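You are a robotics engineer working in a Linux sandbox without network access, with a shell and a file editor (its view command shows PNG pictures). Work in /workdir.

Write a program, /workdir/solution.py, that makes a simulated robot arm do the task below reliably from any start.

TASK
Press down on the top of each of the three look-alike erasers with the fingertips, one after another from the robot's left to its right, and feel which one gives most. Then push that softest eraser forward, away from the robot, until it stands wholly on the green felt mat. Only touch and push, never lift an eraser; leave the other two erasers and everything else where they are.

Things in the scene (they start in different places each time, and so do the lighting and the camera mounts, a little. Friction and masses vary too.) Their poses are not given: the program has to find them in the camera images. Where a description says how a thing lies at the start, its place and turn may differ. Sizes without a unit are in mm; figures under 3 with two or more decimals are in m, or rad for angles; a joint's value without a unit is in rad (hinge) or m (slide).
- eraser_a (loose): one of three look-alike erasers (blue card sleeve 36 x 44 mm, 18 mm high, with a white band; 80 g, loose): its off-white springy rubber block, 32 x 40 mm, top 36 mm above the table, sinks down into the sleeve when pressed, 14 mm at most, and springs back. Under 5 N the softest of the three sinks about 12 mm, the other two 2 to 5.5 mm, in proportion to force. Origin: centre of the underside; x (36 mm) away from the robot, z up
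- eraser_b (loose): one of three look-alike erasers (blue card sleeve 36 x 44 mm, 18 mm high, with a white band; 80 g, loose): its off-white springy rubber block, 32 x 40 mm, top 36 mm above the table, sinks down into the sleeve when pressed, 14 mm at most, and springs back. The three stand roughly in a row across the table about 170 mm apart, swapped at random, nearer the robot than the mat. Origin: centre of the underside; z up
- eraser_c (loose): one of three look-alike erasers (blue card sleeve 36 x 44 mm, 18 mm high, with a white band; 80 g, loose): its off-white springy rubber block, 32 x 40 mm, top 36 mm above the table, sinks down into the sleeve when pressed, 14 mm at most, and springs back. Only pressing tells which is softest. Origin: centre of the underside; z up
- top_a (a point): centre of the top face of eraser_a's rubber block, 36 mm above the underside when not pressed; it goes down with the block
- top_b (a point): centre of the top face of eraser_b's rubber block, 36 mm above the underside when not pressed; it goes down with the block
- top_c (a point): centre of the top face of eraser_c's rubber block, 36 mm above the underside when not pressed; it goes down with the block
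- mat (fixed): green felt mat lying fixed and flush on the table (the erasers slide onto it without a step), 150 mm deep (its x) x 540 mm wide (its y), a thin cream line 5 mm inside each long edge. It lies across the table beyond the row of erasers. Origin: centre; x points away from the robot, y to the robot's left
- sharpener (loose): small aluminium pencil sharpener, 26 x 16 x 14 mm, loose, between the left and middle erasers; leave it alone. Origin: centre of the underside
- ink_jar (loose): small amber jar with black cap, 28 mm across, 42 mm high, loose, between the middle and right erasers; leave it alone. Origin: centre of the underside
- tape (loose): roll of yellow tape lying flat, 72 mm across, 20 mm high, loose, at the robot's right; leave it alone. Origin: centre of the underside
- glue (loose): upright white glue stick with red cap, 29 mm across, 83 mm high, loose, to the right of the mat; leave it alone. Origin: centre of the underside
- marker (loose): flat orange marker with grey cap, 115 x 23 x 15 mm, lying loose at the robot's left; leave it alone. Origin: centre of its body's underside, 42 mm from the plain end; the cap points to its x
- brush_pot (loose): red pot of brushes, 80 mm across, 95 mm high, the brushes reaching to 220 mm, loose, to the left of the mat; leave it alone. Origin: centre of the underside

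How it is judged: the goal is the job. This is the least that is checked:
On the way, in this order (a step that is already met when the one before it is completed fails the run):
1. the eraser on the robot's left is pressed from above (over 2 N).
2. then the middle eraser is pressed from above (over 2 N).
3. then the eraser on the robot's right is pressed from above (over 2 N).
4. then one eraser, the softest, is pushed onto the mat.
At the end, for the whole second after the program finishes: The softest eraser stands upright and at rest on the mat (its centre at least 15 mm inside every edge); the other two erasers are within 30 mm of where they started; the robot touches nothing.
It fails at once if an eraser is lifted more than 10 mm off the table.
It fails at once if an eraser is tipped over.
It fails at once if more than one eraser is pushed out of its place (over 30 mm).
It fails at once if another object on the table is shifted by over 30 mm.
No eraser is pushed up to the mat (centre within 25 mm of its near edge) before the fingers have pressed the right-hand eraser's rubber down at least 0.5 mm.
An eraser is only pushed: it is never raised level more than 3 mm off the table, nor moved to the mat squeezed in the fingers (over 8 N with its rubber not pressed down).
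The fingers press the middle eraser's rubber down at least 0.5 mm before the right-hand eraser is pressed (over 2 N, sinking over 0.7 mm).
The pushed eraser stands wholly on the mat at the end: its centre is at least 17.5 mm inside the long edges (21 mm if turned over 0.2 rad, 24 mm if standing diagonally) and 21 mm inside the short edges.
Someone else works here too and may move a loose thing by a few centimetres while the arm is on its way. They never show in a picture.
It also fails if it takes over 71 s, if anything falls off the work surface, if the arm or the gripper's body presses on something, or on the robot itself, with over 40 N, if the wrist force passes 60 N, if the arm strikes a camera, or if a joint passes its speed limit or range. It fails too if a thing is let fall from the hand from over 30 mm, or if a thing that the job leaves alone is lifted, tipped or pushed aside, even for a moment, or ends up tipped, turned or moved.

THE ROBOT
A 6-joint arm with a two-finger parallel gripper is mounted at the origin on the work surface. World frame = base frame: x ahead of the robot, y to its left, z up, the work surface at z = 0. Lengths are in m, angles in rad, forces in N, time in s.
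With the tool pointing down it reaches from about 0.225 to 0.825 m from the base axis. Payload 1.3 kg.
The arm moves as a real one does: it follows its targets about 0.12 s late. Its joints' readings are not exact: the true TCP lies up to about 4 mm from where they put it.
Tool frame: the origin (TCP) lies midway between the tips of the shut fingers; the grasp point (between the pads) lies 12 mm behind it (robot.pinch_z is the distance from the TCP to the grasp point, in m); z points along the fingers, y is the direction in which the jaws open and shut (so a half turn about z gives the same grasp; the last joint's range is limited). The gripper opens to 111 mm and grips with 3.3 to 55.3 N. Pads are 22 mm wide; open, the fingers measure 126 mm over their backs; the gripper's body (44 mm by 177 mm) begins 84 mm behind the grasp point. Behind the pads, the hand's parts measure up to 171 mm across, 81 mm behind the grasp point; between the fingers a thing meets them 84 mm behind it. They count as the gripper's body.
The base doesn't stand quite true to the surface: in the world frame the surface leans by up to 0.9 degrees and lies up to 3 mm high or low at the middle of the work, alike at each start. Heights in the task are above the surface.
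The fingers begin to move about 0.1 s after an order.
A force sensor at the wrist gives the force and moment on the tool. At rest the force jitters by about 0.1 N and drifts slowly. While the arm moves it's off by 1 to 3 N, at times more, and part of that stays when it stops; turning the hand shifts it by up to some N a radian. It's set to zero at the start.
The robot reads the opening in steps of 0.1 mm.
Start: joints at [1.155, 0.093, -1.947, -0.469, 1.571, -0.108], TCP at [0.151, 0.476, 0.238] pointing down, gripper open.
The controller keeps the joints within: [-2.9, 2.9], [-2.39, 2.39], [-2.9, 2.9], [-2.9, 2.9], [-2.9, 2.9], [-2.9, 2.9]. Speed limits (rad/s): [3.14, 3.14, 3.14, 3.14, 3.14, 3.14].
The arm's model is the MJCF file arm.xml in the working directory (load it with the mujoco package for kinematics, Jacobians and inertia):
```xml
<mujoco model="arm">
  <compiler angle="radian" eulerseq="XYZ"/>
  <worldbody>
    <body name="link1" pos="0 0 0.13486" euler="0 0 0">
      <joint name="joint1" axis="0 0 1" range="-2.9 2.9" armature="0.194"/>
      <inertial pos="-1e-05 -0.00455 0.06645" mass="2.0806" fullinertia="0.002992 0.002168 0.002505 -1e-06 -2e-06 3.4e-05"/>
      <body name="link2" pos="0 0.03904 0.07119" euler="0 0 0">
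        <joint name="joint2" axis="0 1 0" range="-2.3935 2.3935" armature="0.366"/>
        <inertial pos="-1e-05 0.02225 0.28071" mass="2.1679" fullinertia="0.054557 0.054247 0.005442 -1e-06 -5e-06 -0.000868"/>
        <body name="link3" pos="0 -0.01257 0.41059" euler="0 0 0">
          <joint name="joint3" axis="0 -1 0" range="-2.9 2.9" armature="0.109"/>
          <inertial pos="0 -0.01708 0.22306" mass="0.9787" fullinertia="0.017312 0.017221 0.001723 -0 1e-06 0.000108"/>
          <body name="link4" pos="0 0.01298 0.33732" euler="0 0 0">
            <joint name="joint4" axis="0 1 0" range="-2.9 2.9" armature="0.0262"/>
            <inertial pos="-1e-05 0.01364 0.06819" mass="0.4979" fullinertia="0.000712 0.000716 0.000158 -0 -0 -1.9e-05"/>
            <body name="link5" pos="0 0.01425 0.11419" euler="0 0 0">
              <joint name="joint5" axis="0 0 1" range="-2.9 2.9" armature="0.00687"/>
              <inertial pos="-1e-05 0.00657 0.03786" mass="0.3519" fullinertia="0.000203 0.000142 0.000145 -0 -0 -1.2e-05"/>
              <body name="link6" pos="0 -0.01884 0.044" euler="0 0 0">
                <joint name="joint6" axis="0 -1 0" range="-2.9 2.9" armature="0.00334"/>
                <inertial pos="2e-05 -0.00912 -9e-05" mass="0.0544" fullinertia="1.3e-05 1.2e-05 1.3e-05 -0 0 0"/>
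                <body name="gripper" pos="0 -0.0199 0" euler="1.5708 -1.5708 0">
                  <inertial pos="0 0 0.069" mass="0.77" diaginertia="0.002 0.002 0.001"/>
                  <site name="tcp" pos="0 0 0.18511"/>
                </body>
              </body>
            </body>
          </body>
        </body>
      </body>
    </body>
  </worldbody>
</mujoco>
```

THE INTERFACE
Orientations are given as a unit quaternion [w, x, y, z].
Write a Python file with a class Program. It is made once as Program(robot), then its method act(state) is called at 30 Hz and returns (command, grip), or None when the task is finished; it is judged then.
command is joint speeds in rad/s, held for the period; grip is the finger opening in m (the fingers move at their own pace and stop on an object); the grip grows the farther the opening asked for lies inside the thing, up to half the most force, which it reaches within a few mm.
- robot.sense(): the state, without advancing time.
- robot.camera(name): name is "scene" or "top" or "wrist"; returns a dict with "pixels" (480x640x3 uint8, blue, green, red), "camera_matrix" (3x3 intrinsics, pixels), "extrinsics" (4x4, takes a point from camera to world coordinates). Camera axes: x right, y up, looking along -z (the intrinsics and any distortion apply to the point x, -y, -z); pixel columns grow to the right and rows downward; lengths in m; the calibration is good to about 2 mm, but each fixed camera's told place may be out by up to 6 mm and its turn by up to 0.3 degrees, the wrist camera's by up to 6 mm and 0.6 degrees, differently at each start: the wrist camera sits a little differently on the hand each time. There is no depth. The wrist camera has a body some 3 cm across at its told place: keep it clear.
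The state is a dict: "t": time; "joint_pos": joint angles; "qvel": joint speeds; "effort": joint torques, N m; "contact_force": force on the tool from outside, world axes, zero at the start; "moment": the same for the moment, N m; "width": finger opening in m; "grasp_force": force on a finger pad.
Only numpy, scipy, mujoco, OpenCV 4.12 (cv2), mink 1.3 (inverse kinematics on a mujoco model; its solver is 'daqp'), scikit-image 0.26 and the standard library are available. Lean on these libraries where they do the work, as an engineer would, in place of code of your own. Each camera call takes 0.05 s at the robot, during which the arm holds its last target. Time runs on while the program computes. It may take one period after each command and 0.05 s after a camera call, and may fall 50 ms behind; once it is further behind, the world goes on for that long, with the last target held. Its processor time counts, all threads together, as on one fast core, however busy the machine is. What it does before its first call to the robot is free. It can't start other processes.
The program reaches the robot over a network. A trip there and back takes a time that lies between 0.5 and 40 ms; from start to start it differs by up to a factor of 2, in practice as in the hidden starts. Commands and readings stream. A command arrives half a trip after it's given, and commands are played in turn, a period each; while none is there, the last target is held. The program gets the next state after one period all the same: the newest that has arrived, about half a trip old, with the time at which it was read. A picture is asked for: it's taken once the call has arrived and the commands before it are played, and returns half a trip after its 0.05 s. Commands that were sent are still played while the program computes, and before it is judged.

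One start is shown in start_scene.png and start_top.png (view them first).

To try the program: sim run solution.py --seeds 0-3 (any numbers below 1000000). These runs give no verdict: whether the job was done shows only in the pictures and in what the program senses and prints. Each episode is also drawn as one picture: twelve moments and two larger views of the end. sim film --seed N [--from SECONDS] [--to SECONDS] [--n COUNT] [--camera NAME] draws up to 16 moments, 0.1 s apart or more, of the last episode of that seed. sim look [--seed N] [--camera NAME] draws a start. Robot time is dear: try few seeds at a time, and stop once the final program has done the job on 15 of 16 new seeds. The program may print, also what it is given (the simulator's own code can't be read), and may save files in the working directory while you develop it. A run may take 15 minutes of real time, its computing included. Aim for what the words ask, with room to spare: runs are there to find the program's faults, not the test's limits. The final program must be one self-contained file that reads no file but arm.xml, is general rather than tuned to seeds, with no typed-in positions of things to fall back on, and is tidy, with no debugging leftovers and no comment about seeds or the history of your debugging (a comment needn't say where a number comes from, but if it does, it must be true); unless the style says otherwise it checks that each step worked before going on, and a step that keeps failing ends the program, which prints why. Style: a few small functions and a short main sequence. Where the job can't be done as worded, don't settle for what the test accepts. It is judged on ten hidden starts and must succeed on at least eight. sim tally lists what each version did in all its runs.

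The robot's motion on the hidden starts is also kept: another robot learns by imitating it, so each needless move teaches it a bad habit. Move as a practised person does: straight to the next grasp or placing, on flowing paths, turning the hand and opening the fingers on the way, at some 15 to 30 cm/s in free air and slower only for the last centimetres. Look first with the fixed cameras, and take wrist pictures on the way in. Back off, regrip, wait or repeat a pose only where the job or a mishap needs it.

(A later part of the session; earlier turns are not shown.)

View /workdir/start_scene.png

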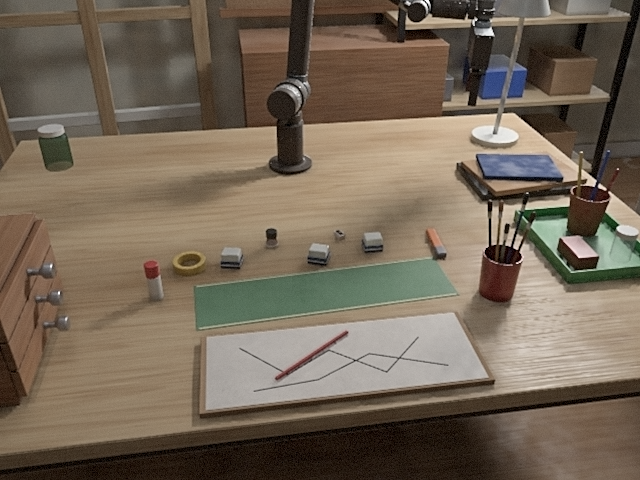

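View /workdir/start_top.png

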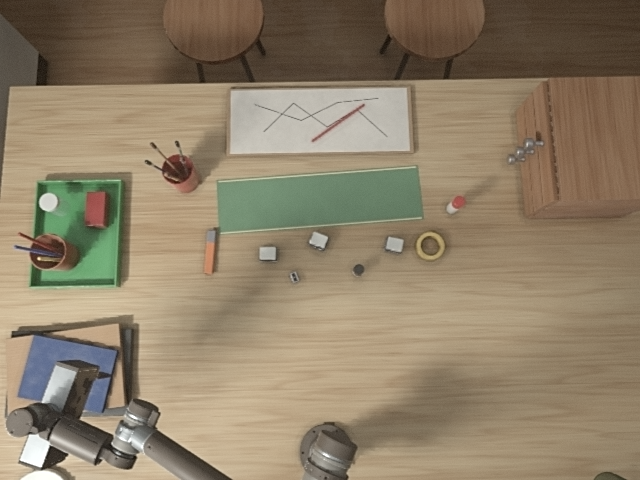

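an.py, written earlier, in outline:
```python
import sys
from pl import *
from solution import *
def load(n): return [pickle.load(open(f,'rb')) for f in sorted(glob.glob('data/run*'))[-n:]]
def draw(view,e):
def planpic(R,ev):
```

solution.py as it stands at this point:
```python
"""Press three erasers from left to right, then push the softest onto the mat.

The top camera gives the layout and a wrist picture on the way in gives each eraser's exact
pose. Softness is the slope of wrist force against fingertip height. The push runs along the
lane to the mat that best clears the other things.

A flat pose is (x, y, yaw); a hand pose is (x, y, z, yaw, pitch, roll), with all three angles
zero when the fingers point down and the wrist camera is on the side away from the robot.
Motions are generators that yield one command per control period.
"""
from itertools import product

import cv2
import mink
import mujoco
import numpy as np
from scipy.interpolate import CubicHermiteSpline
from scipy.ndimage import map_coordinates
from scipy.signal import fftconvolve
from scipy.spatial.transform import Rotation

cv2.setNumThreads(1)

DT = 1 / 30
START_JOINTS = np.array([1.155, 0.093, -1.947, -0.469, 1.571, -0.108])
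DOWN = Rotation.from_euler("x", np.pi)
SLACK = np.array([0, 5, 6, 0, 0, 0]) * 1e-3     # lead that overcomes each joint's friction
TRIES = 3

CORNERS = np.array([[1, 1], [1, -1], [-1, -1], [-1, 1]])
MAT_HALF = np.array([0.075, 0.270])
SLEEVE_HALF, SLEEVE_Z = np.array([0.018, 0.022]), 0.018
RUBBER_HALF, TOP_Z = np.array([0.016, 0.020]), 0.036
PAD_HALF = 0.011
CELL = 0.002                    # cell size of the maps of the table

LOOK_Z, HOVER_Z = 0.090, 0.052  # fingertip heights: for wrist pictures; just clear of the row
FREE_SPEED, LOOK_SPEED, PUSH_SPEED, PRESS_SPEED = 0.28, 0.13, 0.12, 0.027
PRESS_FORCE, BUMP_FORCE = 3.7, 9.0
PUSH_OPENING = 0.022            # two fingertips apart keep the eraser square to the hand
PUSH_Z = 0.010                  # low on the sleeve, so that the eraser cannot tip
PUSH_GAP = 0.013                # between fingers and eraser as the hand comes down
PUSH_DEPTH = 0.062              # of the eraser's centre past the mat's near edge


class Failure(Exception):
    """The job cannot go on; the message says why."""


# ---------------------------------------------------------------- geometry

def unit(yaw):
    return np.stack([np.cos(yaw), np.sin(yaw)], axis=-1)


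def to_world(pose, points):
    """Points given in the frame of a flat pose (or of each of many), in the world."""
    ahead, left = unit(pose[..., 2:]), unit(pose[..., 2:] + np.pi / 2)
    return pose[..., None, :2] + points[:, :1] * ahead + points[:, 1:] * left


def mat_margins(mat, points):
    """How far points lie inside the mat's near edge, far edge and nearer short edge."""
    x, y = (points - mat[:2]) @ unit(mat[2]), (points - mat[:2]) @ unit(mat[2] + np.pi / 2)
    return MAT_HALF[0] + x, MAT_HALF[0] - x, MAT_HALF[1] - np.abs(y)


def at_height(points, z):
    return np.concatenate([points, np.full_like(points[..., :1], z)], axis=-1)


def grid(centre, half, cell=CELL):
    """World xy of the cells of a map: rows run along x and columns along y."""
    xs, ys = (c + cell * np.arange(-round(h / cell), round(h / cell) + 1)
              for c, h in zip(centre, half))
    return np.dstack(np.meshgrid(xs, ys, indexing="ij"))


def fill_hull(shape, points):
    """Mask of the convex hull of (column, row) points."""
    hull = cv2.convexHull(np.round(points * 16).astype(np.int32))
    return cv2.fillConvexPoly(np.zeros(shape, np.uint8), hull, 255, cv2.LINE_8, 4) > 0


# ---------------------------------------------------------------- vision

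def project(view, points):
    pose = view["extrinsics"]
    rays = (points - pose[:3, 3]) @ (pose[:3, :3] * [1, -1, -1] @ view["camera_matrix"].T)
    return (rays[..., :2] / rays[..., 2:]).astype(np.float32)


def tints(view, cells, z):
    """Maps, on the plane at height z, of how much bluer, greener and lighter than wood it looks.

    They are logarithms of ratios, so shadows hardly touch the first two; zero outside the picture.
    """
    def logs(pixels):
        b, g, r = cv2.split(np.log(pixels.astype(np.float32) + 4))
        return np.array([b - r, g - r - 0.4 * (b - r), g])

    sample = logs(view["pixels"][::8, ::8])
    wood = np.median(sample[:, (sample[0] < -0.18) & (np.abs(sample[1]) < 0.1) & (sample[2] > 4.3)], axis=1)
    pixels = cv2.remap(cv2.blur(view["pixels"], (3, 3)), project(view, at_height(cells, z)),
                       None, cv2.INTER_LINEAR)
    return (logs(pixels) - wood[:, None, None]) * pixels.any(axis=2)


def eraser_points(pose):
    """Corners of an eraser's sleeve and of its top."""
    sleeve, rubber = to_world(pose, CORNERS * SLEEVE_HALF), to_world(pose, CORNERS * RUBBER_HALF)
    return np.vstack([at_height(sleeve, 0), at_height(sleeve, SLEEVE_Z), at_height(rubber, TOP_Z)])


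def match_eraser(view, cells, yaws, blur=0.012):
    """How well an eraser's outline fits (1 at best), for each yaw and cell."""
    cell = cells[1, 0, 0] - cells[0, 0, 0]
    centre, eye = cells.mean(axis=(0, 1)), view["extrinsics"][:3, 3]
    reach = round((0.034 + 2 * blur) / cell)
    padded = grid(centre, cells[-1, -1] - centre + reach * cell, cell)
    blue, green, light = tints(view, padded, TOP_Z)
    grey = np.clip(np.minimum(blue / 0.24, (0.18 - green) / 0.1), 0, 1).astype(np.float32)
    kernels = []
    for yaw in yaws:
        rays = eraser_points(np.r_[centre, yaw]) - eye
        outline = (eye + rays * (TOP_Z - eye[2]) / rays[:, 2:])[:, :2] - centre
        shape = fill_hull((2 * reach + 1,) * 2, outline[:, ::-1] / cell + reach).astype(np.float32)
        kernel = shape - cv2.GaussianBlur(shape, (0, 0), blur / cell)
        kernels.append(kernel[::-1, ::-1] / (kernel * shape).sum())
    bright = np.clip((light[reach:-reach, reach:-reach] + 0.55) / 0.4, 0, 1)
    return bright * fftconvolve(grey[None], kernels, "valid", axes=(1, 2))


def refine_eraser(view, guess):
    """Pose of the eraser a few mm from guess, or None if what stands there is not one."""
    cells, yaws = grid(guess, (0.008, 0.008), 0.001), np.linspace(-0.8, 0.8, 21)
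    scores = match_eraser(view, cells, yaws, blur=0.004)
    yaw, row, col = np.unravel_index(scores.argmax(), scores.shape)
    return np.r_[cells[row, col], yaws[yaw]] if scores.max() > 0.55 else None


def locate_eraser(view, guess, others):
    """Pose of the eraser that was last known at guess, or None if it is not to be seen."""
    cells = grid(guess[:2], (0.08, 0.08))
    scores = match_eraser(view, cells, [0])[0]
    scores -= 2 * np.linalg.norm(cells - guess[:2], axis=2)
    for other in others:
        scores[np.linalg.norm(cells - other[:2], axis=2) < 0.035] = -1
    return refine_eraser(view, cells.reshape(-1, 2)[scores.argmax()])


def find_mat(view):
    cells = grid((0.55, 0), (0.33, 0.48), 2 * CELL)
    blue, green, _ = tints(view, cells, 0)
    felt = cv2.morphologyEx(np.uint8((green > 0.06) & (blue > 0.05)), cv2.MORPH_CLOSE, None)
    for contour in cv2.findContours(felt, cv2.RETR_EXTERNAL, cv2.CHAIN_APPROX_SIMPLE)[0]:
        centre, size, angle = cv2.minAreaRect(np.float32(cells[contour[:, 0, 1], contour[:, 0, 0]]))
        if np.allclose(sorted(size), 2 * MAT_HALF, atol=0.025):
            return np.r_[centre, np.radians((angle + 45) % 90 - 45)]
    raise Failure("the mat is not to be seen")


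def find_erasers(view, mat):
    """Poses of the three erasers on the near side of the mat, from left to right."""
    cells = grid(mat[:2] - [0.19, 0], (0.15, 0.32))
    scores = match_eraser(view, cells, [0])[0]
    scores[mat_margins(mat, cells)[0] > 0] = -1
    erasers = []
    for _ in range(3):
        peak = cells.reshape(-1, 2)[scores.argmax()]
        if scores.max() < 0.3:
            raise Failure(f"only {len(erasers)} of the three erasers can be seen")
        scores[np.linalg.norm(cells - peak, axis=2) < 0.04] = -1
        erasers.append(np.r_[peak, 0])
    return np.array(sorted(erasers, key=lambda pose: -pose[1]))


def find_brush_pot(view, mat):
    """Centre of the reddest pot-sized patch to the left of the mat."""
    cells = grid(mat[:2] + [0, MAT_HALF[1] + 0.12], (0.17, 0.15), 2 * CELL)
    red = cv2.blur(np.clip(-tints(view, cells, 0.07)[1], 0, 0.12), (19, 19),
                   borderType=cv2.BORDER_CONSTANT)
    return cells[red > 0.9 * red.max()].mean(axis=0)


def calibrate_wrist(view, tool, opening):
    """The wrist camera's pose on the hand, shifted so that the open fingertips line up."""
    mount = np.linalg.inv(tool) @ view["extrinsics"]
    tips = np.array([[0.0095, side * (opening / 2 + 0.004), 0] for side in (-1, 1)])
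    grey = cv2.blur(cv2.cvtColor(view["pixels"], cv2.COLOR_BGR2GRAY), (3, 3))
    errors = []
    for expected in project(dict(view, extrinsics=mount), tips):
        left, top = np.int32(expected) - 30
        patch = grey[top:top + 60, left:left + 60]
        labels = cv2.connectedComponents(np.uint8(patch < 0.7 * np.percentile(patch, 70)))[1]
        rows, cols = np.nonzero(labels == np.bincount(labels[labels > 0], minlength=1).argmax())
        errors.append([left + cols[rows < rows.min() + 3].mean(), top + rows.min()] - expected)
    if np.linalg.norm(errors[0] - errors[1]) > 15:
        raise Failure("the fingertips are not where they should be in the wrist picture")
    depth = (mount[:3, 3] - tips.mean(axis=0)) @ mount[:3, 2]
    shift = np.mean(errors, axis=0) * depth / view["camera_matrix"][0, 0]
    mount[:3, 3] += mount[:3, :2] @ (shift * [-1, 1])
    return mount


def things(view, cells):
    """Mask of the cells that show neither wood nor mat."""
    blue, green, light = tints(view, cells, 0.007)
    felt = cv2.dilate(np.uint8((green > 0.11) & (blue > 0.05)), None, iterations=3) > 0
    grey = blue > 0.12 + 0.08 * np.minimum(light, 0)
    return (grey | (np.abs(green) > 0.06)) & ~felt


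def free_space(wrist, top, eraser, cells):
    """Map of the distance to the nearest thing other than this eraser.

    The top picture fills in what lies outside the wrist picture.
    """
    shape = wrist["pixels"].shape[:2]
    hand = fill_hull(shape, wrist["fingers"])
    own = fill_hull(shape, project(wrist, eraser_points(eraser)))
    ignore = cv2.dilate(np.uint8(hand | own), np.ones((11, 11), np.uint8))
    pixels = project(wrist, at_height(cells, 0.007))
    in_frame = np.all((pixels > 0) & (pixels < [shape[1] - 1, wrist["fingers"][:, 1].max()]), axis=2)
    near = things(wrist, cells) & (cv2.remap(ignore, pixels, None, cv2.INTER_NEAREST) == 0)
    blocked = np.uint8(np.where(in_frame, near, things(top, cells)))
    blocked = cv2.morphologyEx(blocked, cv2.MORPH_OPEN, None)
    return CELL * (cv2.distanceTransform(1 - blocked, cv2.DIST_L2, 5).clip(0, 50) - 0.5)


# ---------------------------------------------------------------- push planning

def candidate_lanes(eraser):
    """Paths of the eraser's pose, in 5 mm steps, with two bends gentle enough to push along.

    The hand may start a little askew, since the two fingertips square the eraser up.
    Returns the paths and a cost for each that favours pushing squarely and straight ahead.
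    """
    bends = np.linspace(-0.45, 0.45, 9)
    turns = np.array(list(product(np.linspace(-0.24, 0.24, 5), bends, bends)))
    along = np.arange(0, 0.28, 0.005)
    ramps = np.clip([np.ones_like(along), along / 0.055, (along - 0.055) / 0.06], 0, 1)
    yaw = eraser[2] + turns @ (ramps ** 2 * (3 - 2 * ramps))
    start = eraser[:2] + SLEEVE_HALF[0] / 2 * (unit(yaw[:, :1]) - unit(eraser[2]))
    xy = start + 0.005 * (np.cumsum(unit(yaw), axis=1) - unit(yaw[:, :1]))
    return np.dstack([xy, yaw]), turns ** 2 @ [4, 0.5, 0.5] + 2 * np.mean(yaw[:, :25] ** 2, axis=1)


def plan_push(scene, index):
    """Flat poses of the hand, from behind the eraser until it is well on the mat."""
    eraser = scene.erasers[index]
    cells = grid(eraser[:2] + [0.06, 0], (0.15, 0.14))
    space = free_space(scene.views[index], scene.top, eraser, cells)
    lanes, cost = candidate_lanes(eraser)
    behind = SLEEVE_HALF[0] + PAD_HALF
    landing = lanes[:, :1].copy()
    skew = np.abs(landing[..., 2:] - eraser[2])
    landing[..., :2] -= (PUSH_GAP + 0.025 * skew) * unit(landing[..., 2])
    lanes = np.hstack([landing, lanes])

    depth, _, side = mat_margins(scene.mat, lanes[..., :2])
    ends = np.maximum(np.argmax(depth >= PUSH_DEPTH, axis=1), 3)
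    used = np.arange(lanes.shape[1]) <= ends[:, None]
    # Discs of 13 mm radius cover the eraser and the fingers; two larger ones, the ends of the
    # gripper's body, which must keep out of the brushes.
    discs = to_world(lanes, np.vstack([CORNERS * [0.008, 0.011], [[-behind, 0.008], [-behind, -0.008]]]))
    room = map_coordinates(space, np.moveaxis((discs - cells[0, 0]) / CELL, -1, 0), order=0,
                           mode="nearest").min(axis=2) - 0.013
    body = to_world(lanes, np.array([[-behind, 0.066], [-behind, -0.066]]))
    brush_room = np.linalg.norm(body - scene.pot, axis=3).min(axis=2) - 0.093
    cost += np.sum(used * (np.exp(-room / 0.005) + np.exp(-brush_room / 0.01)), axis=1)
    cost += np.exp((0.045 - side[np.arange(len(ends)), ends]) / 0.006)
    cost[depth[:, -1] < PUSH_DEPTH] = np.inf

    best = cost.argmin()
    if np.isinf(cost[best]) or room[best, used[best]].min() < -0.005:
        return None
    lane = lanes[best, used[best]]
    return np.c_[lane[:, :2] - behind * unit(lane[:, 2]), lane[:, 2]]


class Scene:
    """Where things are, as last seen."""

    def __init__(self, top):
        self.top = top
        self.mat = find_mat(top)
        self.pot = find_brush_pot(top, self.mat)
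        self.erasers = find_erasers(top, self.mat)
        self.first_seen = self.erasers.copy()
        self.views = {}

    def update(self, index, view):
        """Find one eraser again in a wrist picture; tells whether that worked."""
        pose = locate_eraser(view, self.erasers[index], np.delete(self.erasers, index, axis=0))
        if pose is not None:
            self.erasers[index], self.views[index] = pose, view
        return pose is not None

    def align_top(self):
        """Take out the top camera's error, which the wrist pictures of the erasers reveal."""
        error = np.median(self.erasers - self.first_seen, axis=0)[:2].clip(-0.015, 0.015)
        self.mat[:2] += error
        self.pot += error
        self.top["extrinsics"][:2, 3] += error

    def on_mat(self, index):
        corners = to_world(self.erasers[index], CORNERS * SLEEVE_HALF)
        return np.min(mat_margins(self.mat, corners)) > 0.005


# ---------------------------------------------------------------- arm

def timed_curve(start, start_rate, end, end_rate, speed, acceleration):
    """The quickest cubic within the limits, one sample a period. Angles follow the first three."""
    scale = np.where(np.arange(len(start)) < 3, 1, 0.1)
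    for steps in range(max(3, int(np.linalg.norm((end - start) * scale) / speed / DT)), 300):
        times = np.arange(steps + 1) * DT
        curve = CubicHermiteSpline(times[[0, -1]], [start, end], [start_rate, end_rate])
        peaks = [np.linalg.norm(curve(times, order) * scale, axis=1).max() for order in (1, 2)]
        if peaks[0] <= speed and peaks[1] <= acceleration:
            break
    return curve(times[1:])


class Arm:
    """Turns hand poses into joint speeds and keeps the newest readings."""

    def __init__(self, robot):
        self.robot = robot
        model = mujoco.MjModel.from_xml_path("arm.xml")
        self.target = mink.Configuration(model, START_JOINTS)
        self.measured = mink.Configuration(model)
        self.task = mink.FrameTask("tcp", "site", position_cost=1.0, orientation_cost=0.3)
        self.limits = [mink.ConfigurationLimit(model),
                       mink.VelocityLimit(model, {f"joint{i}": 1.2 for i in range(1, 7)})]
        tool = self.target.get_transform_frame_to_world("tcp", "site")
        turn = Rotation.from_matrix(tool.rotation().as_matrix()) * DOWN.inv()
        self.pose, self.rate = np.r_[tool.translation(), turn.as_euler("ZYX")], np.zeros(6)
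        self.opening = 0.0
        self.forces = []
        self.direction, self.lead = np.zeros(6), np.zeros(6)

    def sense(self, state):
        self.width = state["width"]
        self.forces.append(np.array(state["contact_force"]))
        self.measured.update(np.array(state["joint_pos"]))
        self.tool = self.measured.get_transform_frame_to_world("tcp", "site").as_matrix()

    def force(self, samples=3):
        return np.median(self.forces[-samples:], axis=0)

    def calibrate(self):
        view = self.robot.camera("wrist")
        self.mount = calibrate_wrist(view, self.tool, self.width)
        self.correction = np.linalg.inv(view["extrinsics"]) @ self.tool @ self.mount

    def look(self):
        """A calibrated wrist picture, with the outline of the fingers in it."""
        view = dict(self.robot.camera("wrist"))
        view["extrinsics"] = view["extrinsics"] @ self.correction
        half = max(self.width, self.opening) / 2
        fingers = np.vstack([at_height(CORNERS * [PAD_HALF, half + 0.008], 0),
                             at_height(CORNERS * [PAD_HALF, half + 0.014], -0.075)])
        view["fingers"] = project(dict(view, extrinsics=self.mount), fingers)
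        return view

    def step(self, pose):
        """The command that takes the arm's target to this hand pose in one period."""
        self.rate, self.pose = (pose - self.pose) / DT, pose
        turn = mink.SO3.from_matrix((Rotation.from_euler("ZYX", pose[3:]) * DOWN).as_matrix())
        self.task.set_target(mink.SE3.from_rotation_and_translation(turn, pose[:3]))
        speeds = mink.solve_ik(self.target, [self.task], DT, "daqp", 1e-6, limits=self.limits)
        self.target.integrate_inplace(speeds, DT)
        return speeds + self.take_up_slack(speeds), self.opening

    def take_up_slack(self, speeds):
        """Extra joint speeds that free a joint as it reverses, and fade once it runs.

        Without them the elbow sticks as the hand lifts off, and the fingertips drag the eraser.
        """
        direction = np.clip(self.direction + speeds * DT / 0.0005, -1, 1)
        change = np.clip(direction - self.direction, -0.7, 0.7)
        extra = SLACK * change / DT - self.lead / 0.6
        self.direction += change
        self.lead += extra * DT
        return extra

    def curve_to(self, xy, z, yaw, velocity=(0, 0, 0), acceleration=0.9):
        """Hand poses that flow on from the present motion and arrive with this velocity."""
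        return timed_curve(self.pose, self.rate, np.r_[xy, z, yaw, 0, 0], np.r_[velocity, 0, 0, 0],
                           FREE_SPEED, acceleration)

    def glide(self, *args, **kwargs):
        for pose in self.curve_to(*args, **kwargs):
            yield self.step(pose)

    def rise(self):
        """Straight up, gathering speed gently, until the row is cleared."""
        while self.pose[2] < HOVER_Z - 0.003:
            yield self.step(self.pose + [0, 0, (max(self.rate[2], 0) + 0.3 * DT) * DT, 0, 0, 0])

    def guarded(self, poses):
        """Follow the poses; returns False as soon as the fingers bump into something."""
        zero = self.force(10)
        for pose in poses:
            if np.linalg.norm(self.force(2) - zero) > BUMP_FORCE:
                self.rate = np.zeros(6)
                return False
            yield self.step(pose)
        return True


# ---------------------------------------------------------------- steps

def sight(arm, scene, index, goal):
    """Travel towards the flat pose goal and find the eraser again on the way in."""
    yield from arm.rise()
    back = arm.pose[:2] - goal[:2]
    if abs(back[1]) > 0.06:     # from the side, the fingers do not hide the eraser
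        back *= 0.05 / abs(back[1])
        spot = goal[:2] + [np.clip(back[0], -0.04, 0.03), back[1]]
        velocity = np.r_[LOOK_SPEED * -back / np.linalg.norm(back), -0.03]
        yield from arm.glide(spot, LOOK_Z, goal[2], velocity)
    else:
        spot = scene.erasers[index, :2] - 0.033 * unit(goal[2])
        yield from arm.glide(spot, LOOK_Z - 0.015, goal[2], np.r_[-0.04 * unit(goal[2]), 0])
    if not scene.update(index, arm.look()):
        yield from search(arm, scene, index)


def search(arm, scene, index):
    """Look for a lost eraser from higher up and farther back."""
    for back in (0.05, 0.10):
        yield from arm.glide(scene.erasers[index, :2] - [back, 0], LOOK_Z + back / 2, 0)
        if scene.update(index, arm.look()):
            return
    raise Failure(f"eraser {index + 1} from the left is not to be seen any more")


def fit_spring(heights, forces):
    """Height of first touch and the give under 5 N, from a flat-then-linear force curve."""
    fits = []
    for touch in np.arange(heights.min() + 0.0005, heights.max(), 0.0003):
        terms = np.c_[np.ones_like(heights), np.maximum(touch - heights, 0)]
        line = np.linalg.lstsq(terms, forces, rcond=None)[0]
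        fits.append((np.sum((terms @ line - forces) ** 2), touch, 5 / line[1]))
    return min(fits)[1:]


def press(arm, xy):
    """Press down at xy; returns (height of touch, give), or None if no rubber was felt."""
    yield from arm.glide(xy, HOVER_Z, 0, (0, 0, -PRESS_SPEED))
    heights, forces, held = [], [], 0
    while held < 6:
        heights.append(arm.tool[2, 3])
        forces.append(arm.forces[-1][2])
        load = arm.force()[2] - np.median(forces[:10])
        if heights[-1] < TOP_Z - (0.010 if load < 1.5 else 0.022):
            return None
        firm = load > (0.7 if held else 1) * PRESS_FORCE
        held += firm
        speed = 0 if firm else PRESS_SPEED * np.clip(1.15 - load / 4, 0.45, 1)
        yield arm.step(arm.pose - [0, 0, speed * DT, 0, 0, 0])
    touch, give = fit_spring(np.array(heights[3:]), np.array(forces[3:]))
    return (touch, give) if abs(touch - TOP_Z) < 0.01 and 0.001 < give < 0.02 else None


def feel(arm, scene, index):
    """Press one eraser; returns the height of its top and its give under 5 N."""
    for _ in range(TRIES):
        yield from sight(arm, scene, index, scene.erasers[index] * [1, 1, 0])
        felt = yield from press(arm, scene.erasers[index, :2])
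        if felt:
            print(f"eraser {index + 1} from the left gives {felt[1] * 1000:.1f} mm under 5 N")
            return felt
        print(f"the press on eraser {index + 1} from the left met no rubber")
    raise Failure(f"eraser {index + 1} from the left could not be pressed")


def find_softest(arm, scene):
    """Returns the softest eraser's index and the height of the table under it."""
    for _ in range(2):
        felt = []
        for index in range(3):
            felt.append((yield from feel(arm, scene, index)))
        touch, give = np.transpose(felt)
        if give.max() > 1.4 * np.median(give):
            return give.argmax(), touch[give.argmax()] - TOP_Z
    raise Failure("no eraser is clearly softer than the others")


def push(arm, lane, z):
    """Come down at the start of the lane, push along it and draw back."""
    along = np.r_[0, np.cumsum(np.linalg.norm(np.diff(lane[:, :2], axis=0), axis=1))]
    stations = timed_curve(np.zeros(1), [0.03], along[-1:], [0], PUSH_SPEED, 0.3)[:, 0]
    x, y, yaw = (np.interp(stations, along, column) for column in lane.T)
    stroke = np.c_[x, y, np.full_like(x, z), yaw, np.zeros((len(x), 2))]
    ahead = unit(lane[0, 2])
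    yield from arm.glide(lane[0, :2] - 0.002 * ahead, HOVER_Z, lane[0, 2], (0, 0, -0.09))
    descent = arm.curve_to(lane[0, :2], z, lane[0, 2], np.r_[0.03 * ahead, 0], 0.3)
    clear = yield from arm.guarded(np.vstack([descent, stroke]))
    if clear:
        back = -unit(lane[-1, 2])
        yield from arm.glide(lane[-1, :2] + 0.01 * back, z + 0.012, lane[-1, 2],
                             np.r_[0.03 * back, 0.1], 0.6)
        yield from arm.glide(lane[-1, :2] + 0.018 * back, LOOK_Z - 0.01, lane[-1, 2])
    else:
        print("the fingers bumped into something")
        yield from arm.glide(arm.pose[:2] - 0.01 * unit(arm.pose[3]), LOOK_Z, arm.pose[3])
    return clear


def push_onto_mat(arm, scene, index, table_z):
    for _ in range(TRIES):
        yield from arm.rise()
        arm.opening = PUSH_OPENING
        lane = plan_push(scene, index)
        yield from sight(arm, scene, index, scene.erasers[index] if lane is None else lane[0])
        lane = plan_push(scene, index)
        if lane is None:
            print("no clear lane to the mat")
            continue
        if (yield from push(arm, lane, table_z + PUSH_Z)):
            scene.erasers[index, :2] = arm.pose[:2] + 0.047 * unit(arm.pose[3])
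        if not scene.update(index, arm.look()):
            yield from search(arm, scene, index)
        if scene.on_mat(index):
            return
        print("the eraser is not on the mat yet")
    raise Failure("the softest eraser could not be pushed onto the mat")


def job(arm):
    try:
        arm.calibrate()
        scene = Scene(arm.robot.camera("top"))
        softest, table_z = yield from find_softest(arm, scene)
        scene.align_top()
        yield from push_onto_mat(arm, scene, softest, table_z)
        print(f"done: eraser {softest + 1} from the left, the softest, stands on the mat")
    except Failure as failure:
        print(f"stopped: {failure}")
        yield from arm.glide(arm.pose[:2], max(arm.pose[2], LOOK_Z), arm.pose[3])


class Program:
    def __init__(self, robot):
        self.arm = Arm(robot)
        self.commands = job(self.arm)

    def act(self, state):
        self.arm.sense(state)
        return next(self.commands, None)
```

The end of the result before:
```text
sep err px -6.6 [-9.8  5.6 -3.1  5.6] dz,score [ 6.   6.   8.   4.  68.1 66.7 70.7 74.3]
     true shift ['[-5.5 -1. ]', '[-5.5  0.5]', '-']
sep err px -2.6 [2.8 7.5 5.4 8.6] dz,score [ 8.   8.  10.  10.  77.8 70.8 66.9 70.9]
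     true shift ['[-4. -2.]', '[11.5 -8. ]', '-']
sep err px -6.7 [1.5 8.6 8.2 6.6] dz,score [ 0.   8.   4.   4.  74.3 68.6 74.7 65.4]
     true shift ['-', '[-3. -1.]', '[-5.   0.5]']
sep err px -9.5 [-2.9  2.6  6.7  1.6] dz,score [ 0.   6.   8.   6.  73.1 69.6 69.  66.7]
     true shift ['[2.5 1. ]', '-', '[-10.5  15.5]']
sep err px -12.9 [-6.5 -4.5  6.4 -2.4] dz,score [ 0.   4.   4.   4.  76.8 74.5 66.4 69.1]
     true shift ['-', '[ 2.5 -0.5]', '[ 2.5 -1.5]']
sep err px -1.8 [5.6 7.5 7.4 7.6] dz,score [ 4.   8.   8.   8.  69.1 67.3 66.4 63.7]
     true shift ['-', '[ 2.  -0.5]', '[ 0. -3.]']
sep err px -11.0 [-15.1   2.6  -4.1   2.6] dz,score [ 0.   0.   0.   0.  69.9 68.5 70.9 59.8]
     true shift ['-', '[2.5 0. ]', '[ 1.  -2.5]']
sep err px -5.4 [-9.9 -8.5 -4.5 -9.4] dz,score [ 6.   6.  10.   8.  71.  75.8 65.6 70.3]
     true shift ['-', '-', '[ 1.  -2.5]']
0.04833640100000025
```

```bash
cd /workdir; python - <<'E'
s=open('solution.py').read()
def rep(a,b):
    global s
    assert s.count(a)==1,a
    s=s.replace(a,b)
rep("[0, 5, 6, 0, 0, 0]","[0, 5, 5, 0, 0, 0]")
rep("scores.max() > 0.55","scores.max() > 0.42")
rep("PUSH_OPENING = 0.022 ","PUSH_OPENING = 0.018 ")
rep("0.28, 0.13, 0.12, 0.027","0.28, 0.12, 0.14, 0.027")
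rep("SLEEVE_HALF[0] / 2 * (unit","0.8 * SLEEVE_HALF[0] * (unit")
rep("np.exp(-brush_room / 0.01)","np.exp(-brush_room / 0.005)")
rep("opening / 2 + 0.004","opening / 2 + 0.0055")
rep('''    if np.linalg.norm(errors[0] - errors[1]) > 15:
        raise Failure("the fingertips are not where they should be in the wrist picture")
''','''    if np.linalg.norm(errors[0] - errors[1]) > 15 or np.abs(errors).max() > 25:
        print("the fingertips are unclear in the wrist picture; using the camera's told place")
        return mount
''')
rep('''def sight(arm, scene, index, goal):
    """Travel towards the flat pose goal and find the eraser again on the way in."""''','''def sight(arm, scene, index, goal, aside):
    """Travel towards the flat pose goal and look at the eraser when `aside` short of it."""''')
rep("back *= 0.05 / abs(back[1])","back *= aside / abs(back[1])")
rep("scene.erasers[index] * [1, 1, 0])","scene.erasers[index] * [1, 1, 0], 0.05)")
rep("if lane is None else lane[0])","if lane is None else lane[0], 0.035)")
open('solution.py','w').write(s)
E
cat > pp.py <<'E'
from an import *
import solution,inspect
np.set_printoptions(precision=2,suppress=True,linewidth=200)
src=inspect.getsource(plan_push).replace("    best = cost.argmin()\n","    best = cost.argmin();global info;info='room %.0f brush %.0f side %.0f'%(room[best,used[best]].min()*1e3,brush_room[best,used[best]].min()*1e3,side[best,ends[best]]*1e3)\n")
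ns=dict(vars(solution));exec(src,ns);ims=[]
for R in load(int(sys.argv[1])):
    sc=Scene.__new__(Scene);sc.__dict__.update(R['scene']);ups=[e for e in R['ev'] if e[0]=='upd'];sc.erasers=ups[2][5];sc.views={k:ups[k][3] for k in range(3)}
    for k in range(3):
        l=ns['plan_push'](sc,k);im=planpic(R,(0,0,k,sc.views[k],sc.erasers,l,sc.mat,sc.pot)).copy();cv2.putText(im,ns['info'],(3,295),0,.55,(255,255,255),2);ims.append(im)
    f=[]
    for k in range(3):
        v=sc.views[k];cells=grid(sc.erasers[k,:2],(.08,.14));s=match_eraser(v,cells,[0])[0]
        for o in sc.erasers:s[np.linalg.norm(cells-o[:2],axis=2)<.04]=-1
        p=cells.reshape(-1,2)[s.argmax()];f.append((s.max(),match_eraser(v,grid(p,(.008,.008),.001),np.linspace(-.8,.8,21),.004).max()))
    print('false best',np.ravel(f))
ims+=[ims[0]*0]*(-len(ims)%6)
cv2.imwrite('o.png',np.vstack([np.hstack(ims[i:i+6]) for i in range(0,len(ims),6)]))
E
python pp.py 8
```

View /workdir/o.png

```text
false best [0.2  0.12 0.32 0.2  0.14 0.13]
false best [0.39 0.4  0.17 0.18 0.19 0.13]
false best [0.34 0.23 0.22 0.13 0.28 0.13]
false best [0.32 0.24 0.19 0.19 0.2  0.12]
false best [0.16 0.1  0.18 0.17 0.2  0.15]
false best [0.29 0.22 0.2  0.14 0.24 0.15]
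false best [0.31 0.21 0.18 0.17 0.21 0.14]
false best [0.27 0.36 0.26 0.11 0.21 0.14]
```

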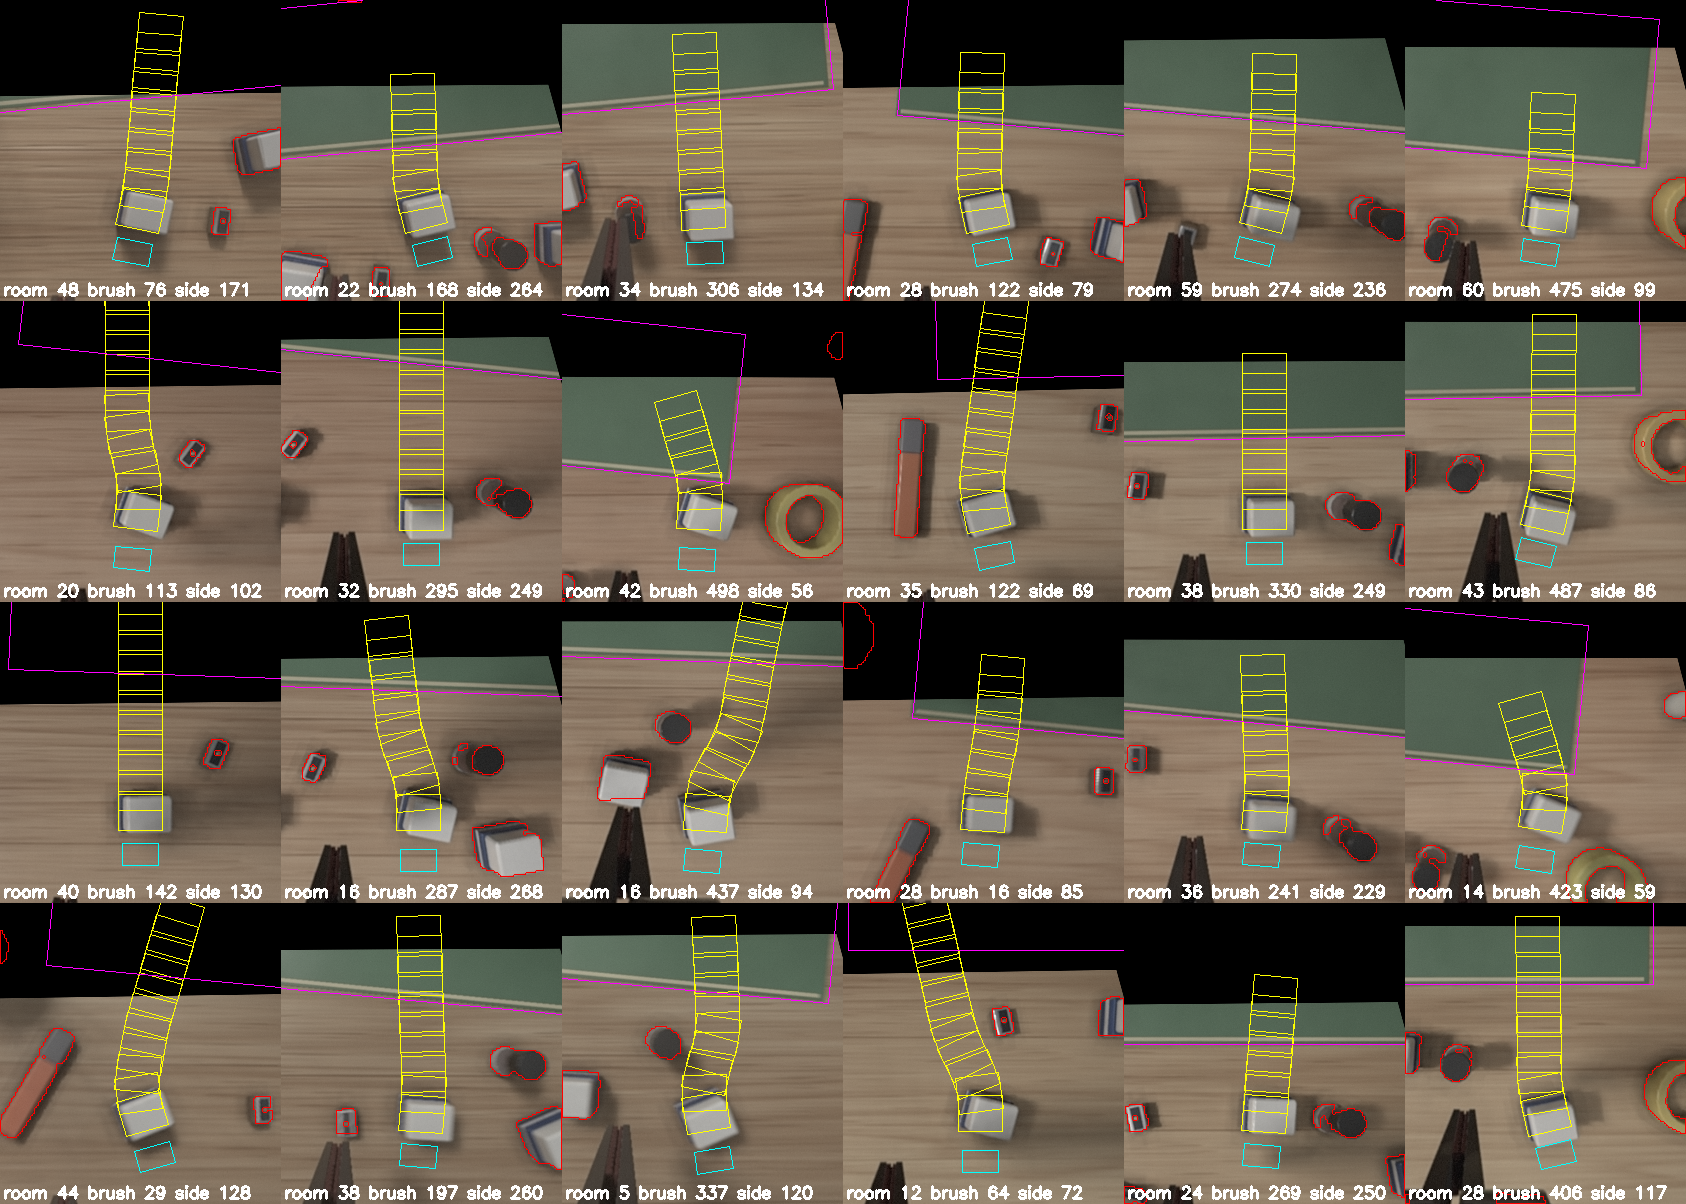

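```bash
cd /workdir; sed -i 's/scores.max() > 0.42/scores.max() > 0.48/' solution.py
sed 's/return give.argmax(), touch\[give.argmax()\] - TOP_Z/return 2, touch[2] - TOP_Z/' solution.py | cat - tail.py > forced.py
sim run forced.py --seeds 11,15,17; python an.py 3
sim film --seed 15 --from 11 --to 14 --n 12 --camera wrist
cat solution.py > faults.py; cat >> faults.py <<'E'

_press, _push, _loc = press, push, locate_eraser
N = dict(press=0, push=0, loc=0)
def press(arm, xy):
    N['press'] += 1
    return (yield from _press(arm, xy - [0.04, 0] if N['press'] == 2 else xy))
def push(arm, lane, z):
    N['push'] += 1
    if N['push'] == 1: lane = lane - np.r_[-0.03 * unit(lane[0, 2]), 0]
    if N['push'] == 2: lane = lane[:12]
    return (yield from _push(arm, lane, z))
def locate_eraser(*a):
    N['loc'] += 1
    return None if N['loc'] == 1 else _loc(*a)
E
cat tail.py >> faults.py; sim run faults.py --seeds 4
```

View /workdir/s.png

```text
seed 11: ran (15.99 s)
  peaks (forces smoothed over 0.04 s; joint_speed as a share of its limit): {'wrist_N': 6.56, 'joint_speed': 0.37}
  printed:
    t 2.1 upd 0 True [5. 0.] yaw -0.08
    eraser 1 from the left gives 13.7 mm under 5 N
    t 5.6 upd 1 True [ 5. -4.] yaw -0.08
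    eraser 2 from the left gives 5.1 mm under 5 N
    t 8.5 upd 2 True [ 5. -5.] yaw -0.40
    eraser 3 from the left gives 2.6 mm under 5 N
    t 11.0 upd 2 True [ 0. -1.] yaw -0.40
    t 14.5 upd 2 True [-1.  6.] yaw 0.32
    done: eraser 3 from the left, the softest, stands on the mat
    margins [63. 87. 64.] cpu 0.615 191989267336
seed 15: ran (15.82 s)
  peaks (forces smoothed over 0.04 s; joint_speed as a share of its limit): {'wrist_N': 7.37, 'joint_speed': 0.39}
  printed:
    t 2.0 upd 0 True [ 1. -6.] yaw 0.40
    eraser 1 from the left gives 12.9 mm under 5 N
    t 5.2 upd 1 True [-1. -8.] yaw -0.08
    eraser 2 from the left gives 2.7 mm under 5 N
    t 7.7 upd 2 True [ 0. -9.] yaw 0.40
    eraser 3 from the left gives 5.6 mm under 5 N
    t 10.3 upd 2 True [ 1. -1.] yaw 0.40
    t 14.4 upd 2 True [0. 5.] yaw -0.08
    done: eraser 3 from the left, the softest, stands on the mat
    margins [ 64.  86. 113.] cpu 0.713 193556492841
seed 17: ran (16.66 s)
  peaks (forces smoothed over 0.04 s; joint_speed as a share of its limit): {'wrist_N': 7.83, 'joint_speed': 0.38}
  printed:
    t 2.2 upd 0 True [ 9. -8.] yaw 0.00
    eraser 1 from the left gives 13.9 mm under 5 N
    t 5.5 upd 1 True [  7. -10.] yaw -0.24
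    eraser 2 from the left gives 4.9 mm under 5 N
    t 8.2 upd 2 True [  5. -11.] yaw 0.16
    eraser 3 from the left gives 2.7 mm under 5 N
    t 10.8 upd 2 True [3. 0.] yaw 0.16
    t 15.2 upd 2 True [0. 3.] yaw -0.16
    done: eraser 3 from the left, the softest, stands on the mat
    margins [ 62.  88. 111.] cpu 0.173 188507415309
seed 11 drawn, picture: /workdir/pics/film_21_11.png
seed 15 drawn, picture: /workdir/pics/film_21_15.png
seed 17 drawn, picture: /workdir/pics/film_21_17.png
3 run
[(0.0, 0.094), (2.1, 0.615), (5.6, 0.057), (8.5, 0.06), (10.5, 0.056), (11.0, 0.123), (14.5, 0.044)]
[(0.0, 0.091), (2.0, 0.713), (5.2, 0.116), (7.7, 0.066), (9.9, 0.078), (10.3, 0.129), (14.4, 0.059)]
picture: /workdir/pics/part_0_15.png
seed 4: ran (25.3 s)
  peaks (forces smoothed over 0.04 s; joint_speed as a share of its limit): {'wrist_N': 20.24, 'joint_speed': 0.2}
  printed:
    t 2.3 upd 0 False [0. 0.] yaw 0.00
    t 3.0 upd 0 True [2. 2.] yaw -0.16
    eraser 1 from the left gives 2.6 mm under 5 N
    t 6.0 upd 1 True [ 3. -1.] yaw -0.16
    the press on eraser 2 from the left met no rubber
    t 8.5 upd 1 True [0. 0.] yaw -0.16
    eraser 2 from the left gives 5.5 mm under 5 N
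    t 11.2 upd 2 True [ 4. -2.] yaw 0.00
    eraser 3 from the left gives 13.0 mm under 5 N
    t 14.2 upd 2 True [ 0. -5.] yaw 0.00
    the fingers bumped into something
    t 16.1 upd 2 True [-2.  0.] yaw 0.00
    the eraser is not on the mat yet
    t 16.6 upd 2 True [0. 1.] yaw -0.08
    t 19.6 upd 2 True [0. 1.] yaw -0.32
    the eraser is not on the mat yet
    t 20.1 upd 2 True [-1.  0.] yaw -0.32
    t 23.9 upd 2 True [-2.  0.] yaw 0.00
    done: eraser 3 from the left, the softest, stands on the mat
    margins [ 64.  86. 114.] cpu 0.154 272658567503
seed 4 drawn, picture: /workdir/pics/film_22_4.png
1 run
```

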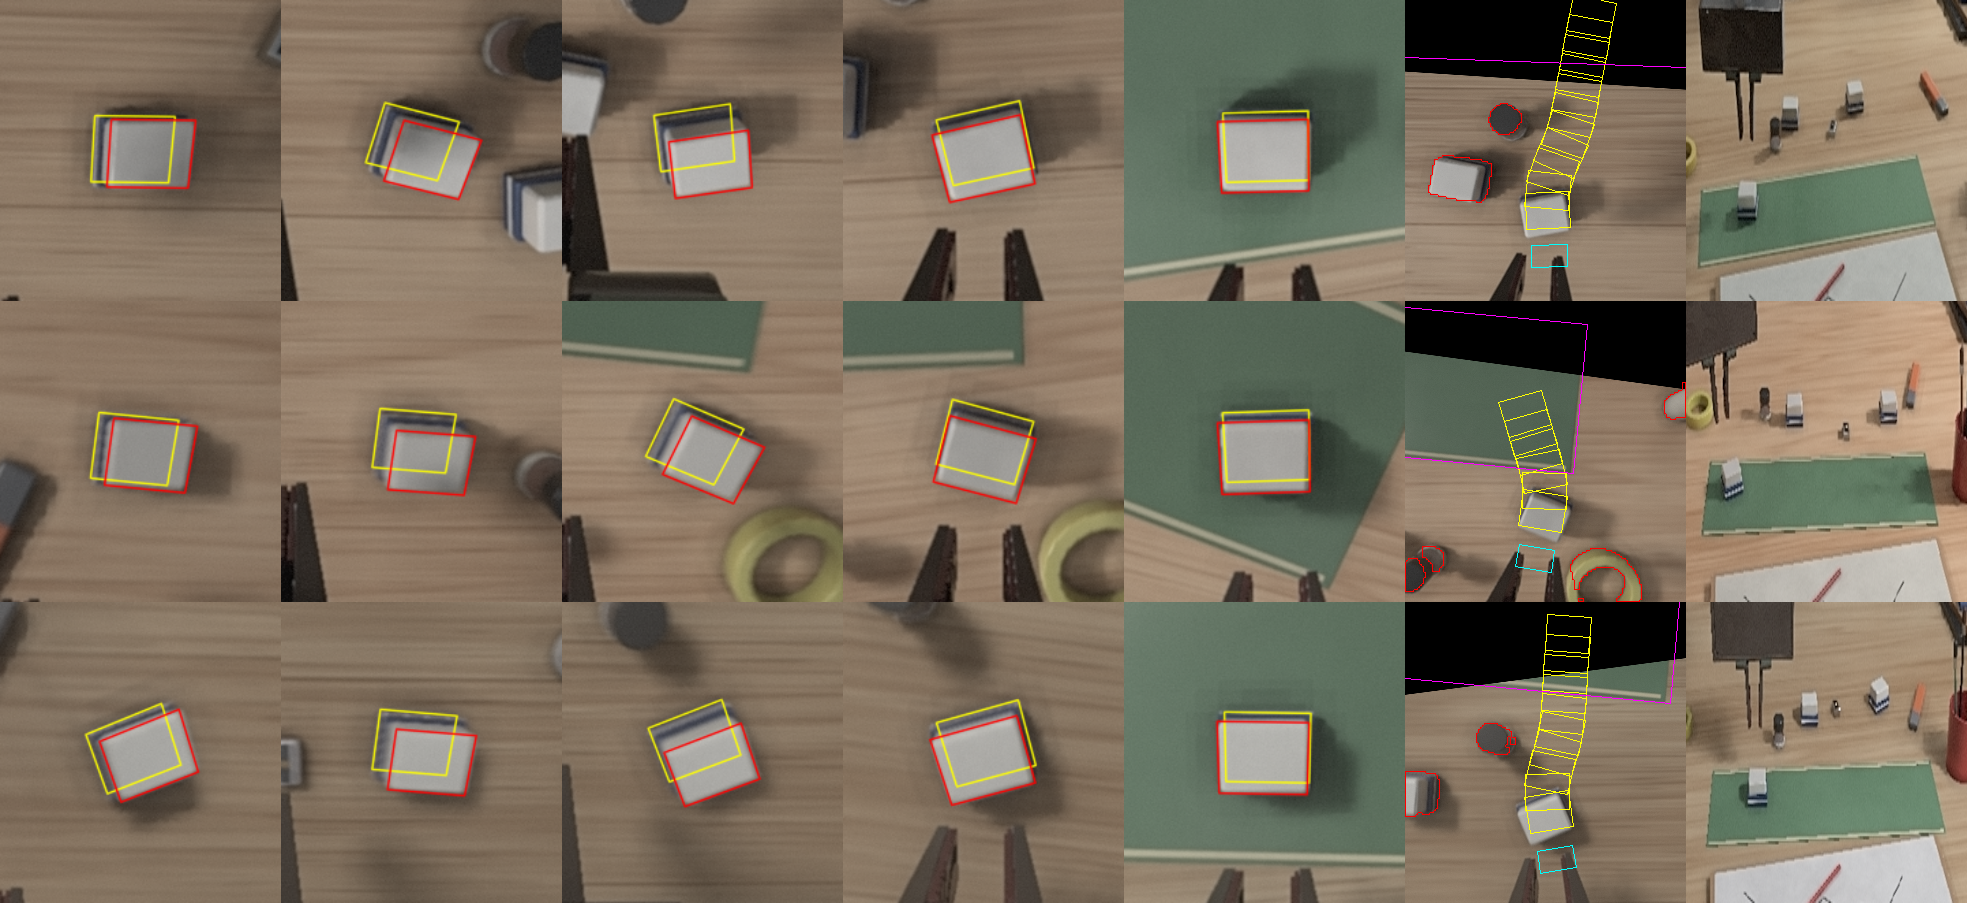

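View /workdir/pics/part_0_15.png

```bash
cd /workdir; python - <<'E'
from an import *
ims=[]
for R in load(12)[::1]:
    e=[e for e in R['ev'] if e[0]=='upd'][3];v=e[3];E=e[5]
    c=grid((E[1,:2]+E[2,:2])/2+[.02,0],(.09,.09),.001)
    if e[2]==0: continue
    im=cv2.remap(v['pixels'],project(v,at_height(c,.007)),None,1);b,g,l=tints(v,c,.007)
    G=lambda a:np.dstack([np.clip(a,0,255)]*3).astype('u1')
    ims.append(np.vstack([im,G(128+b*600),G(128+g*1200),G(128+l*120),G(things(v,c)*255)])[:,::-1])
cv2.imwrite('o.png',np.hstack(ims))
E
```

View /workdir/o.png

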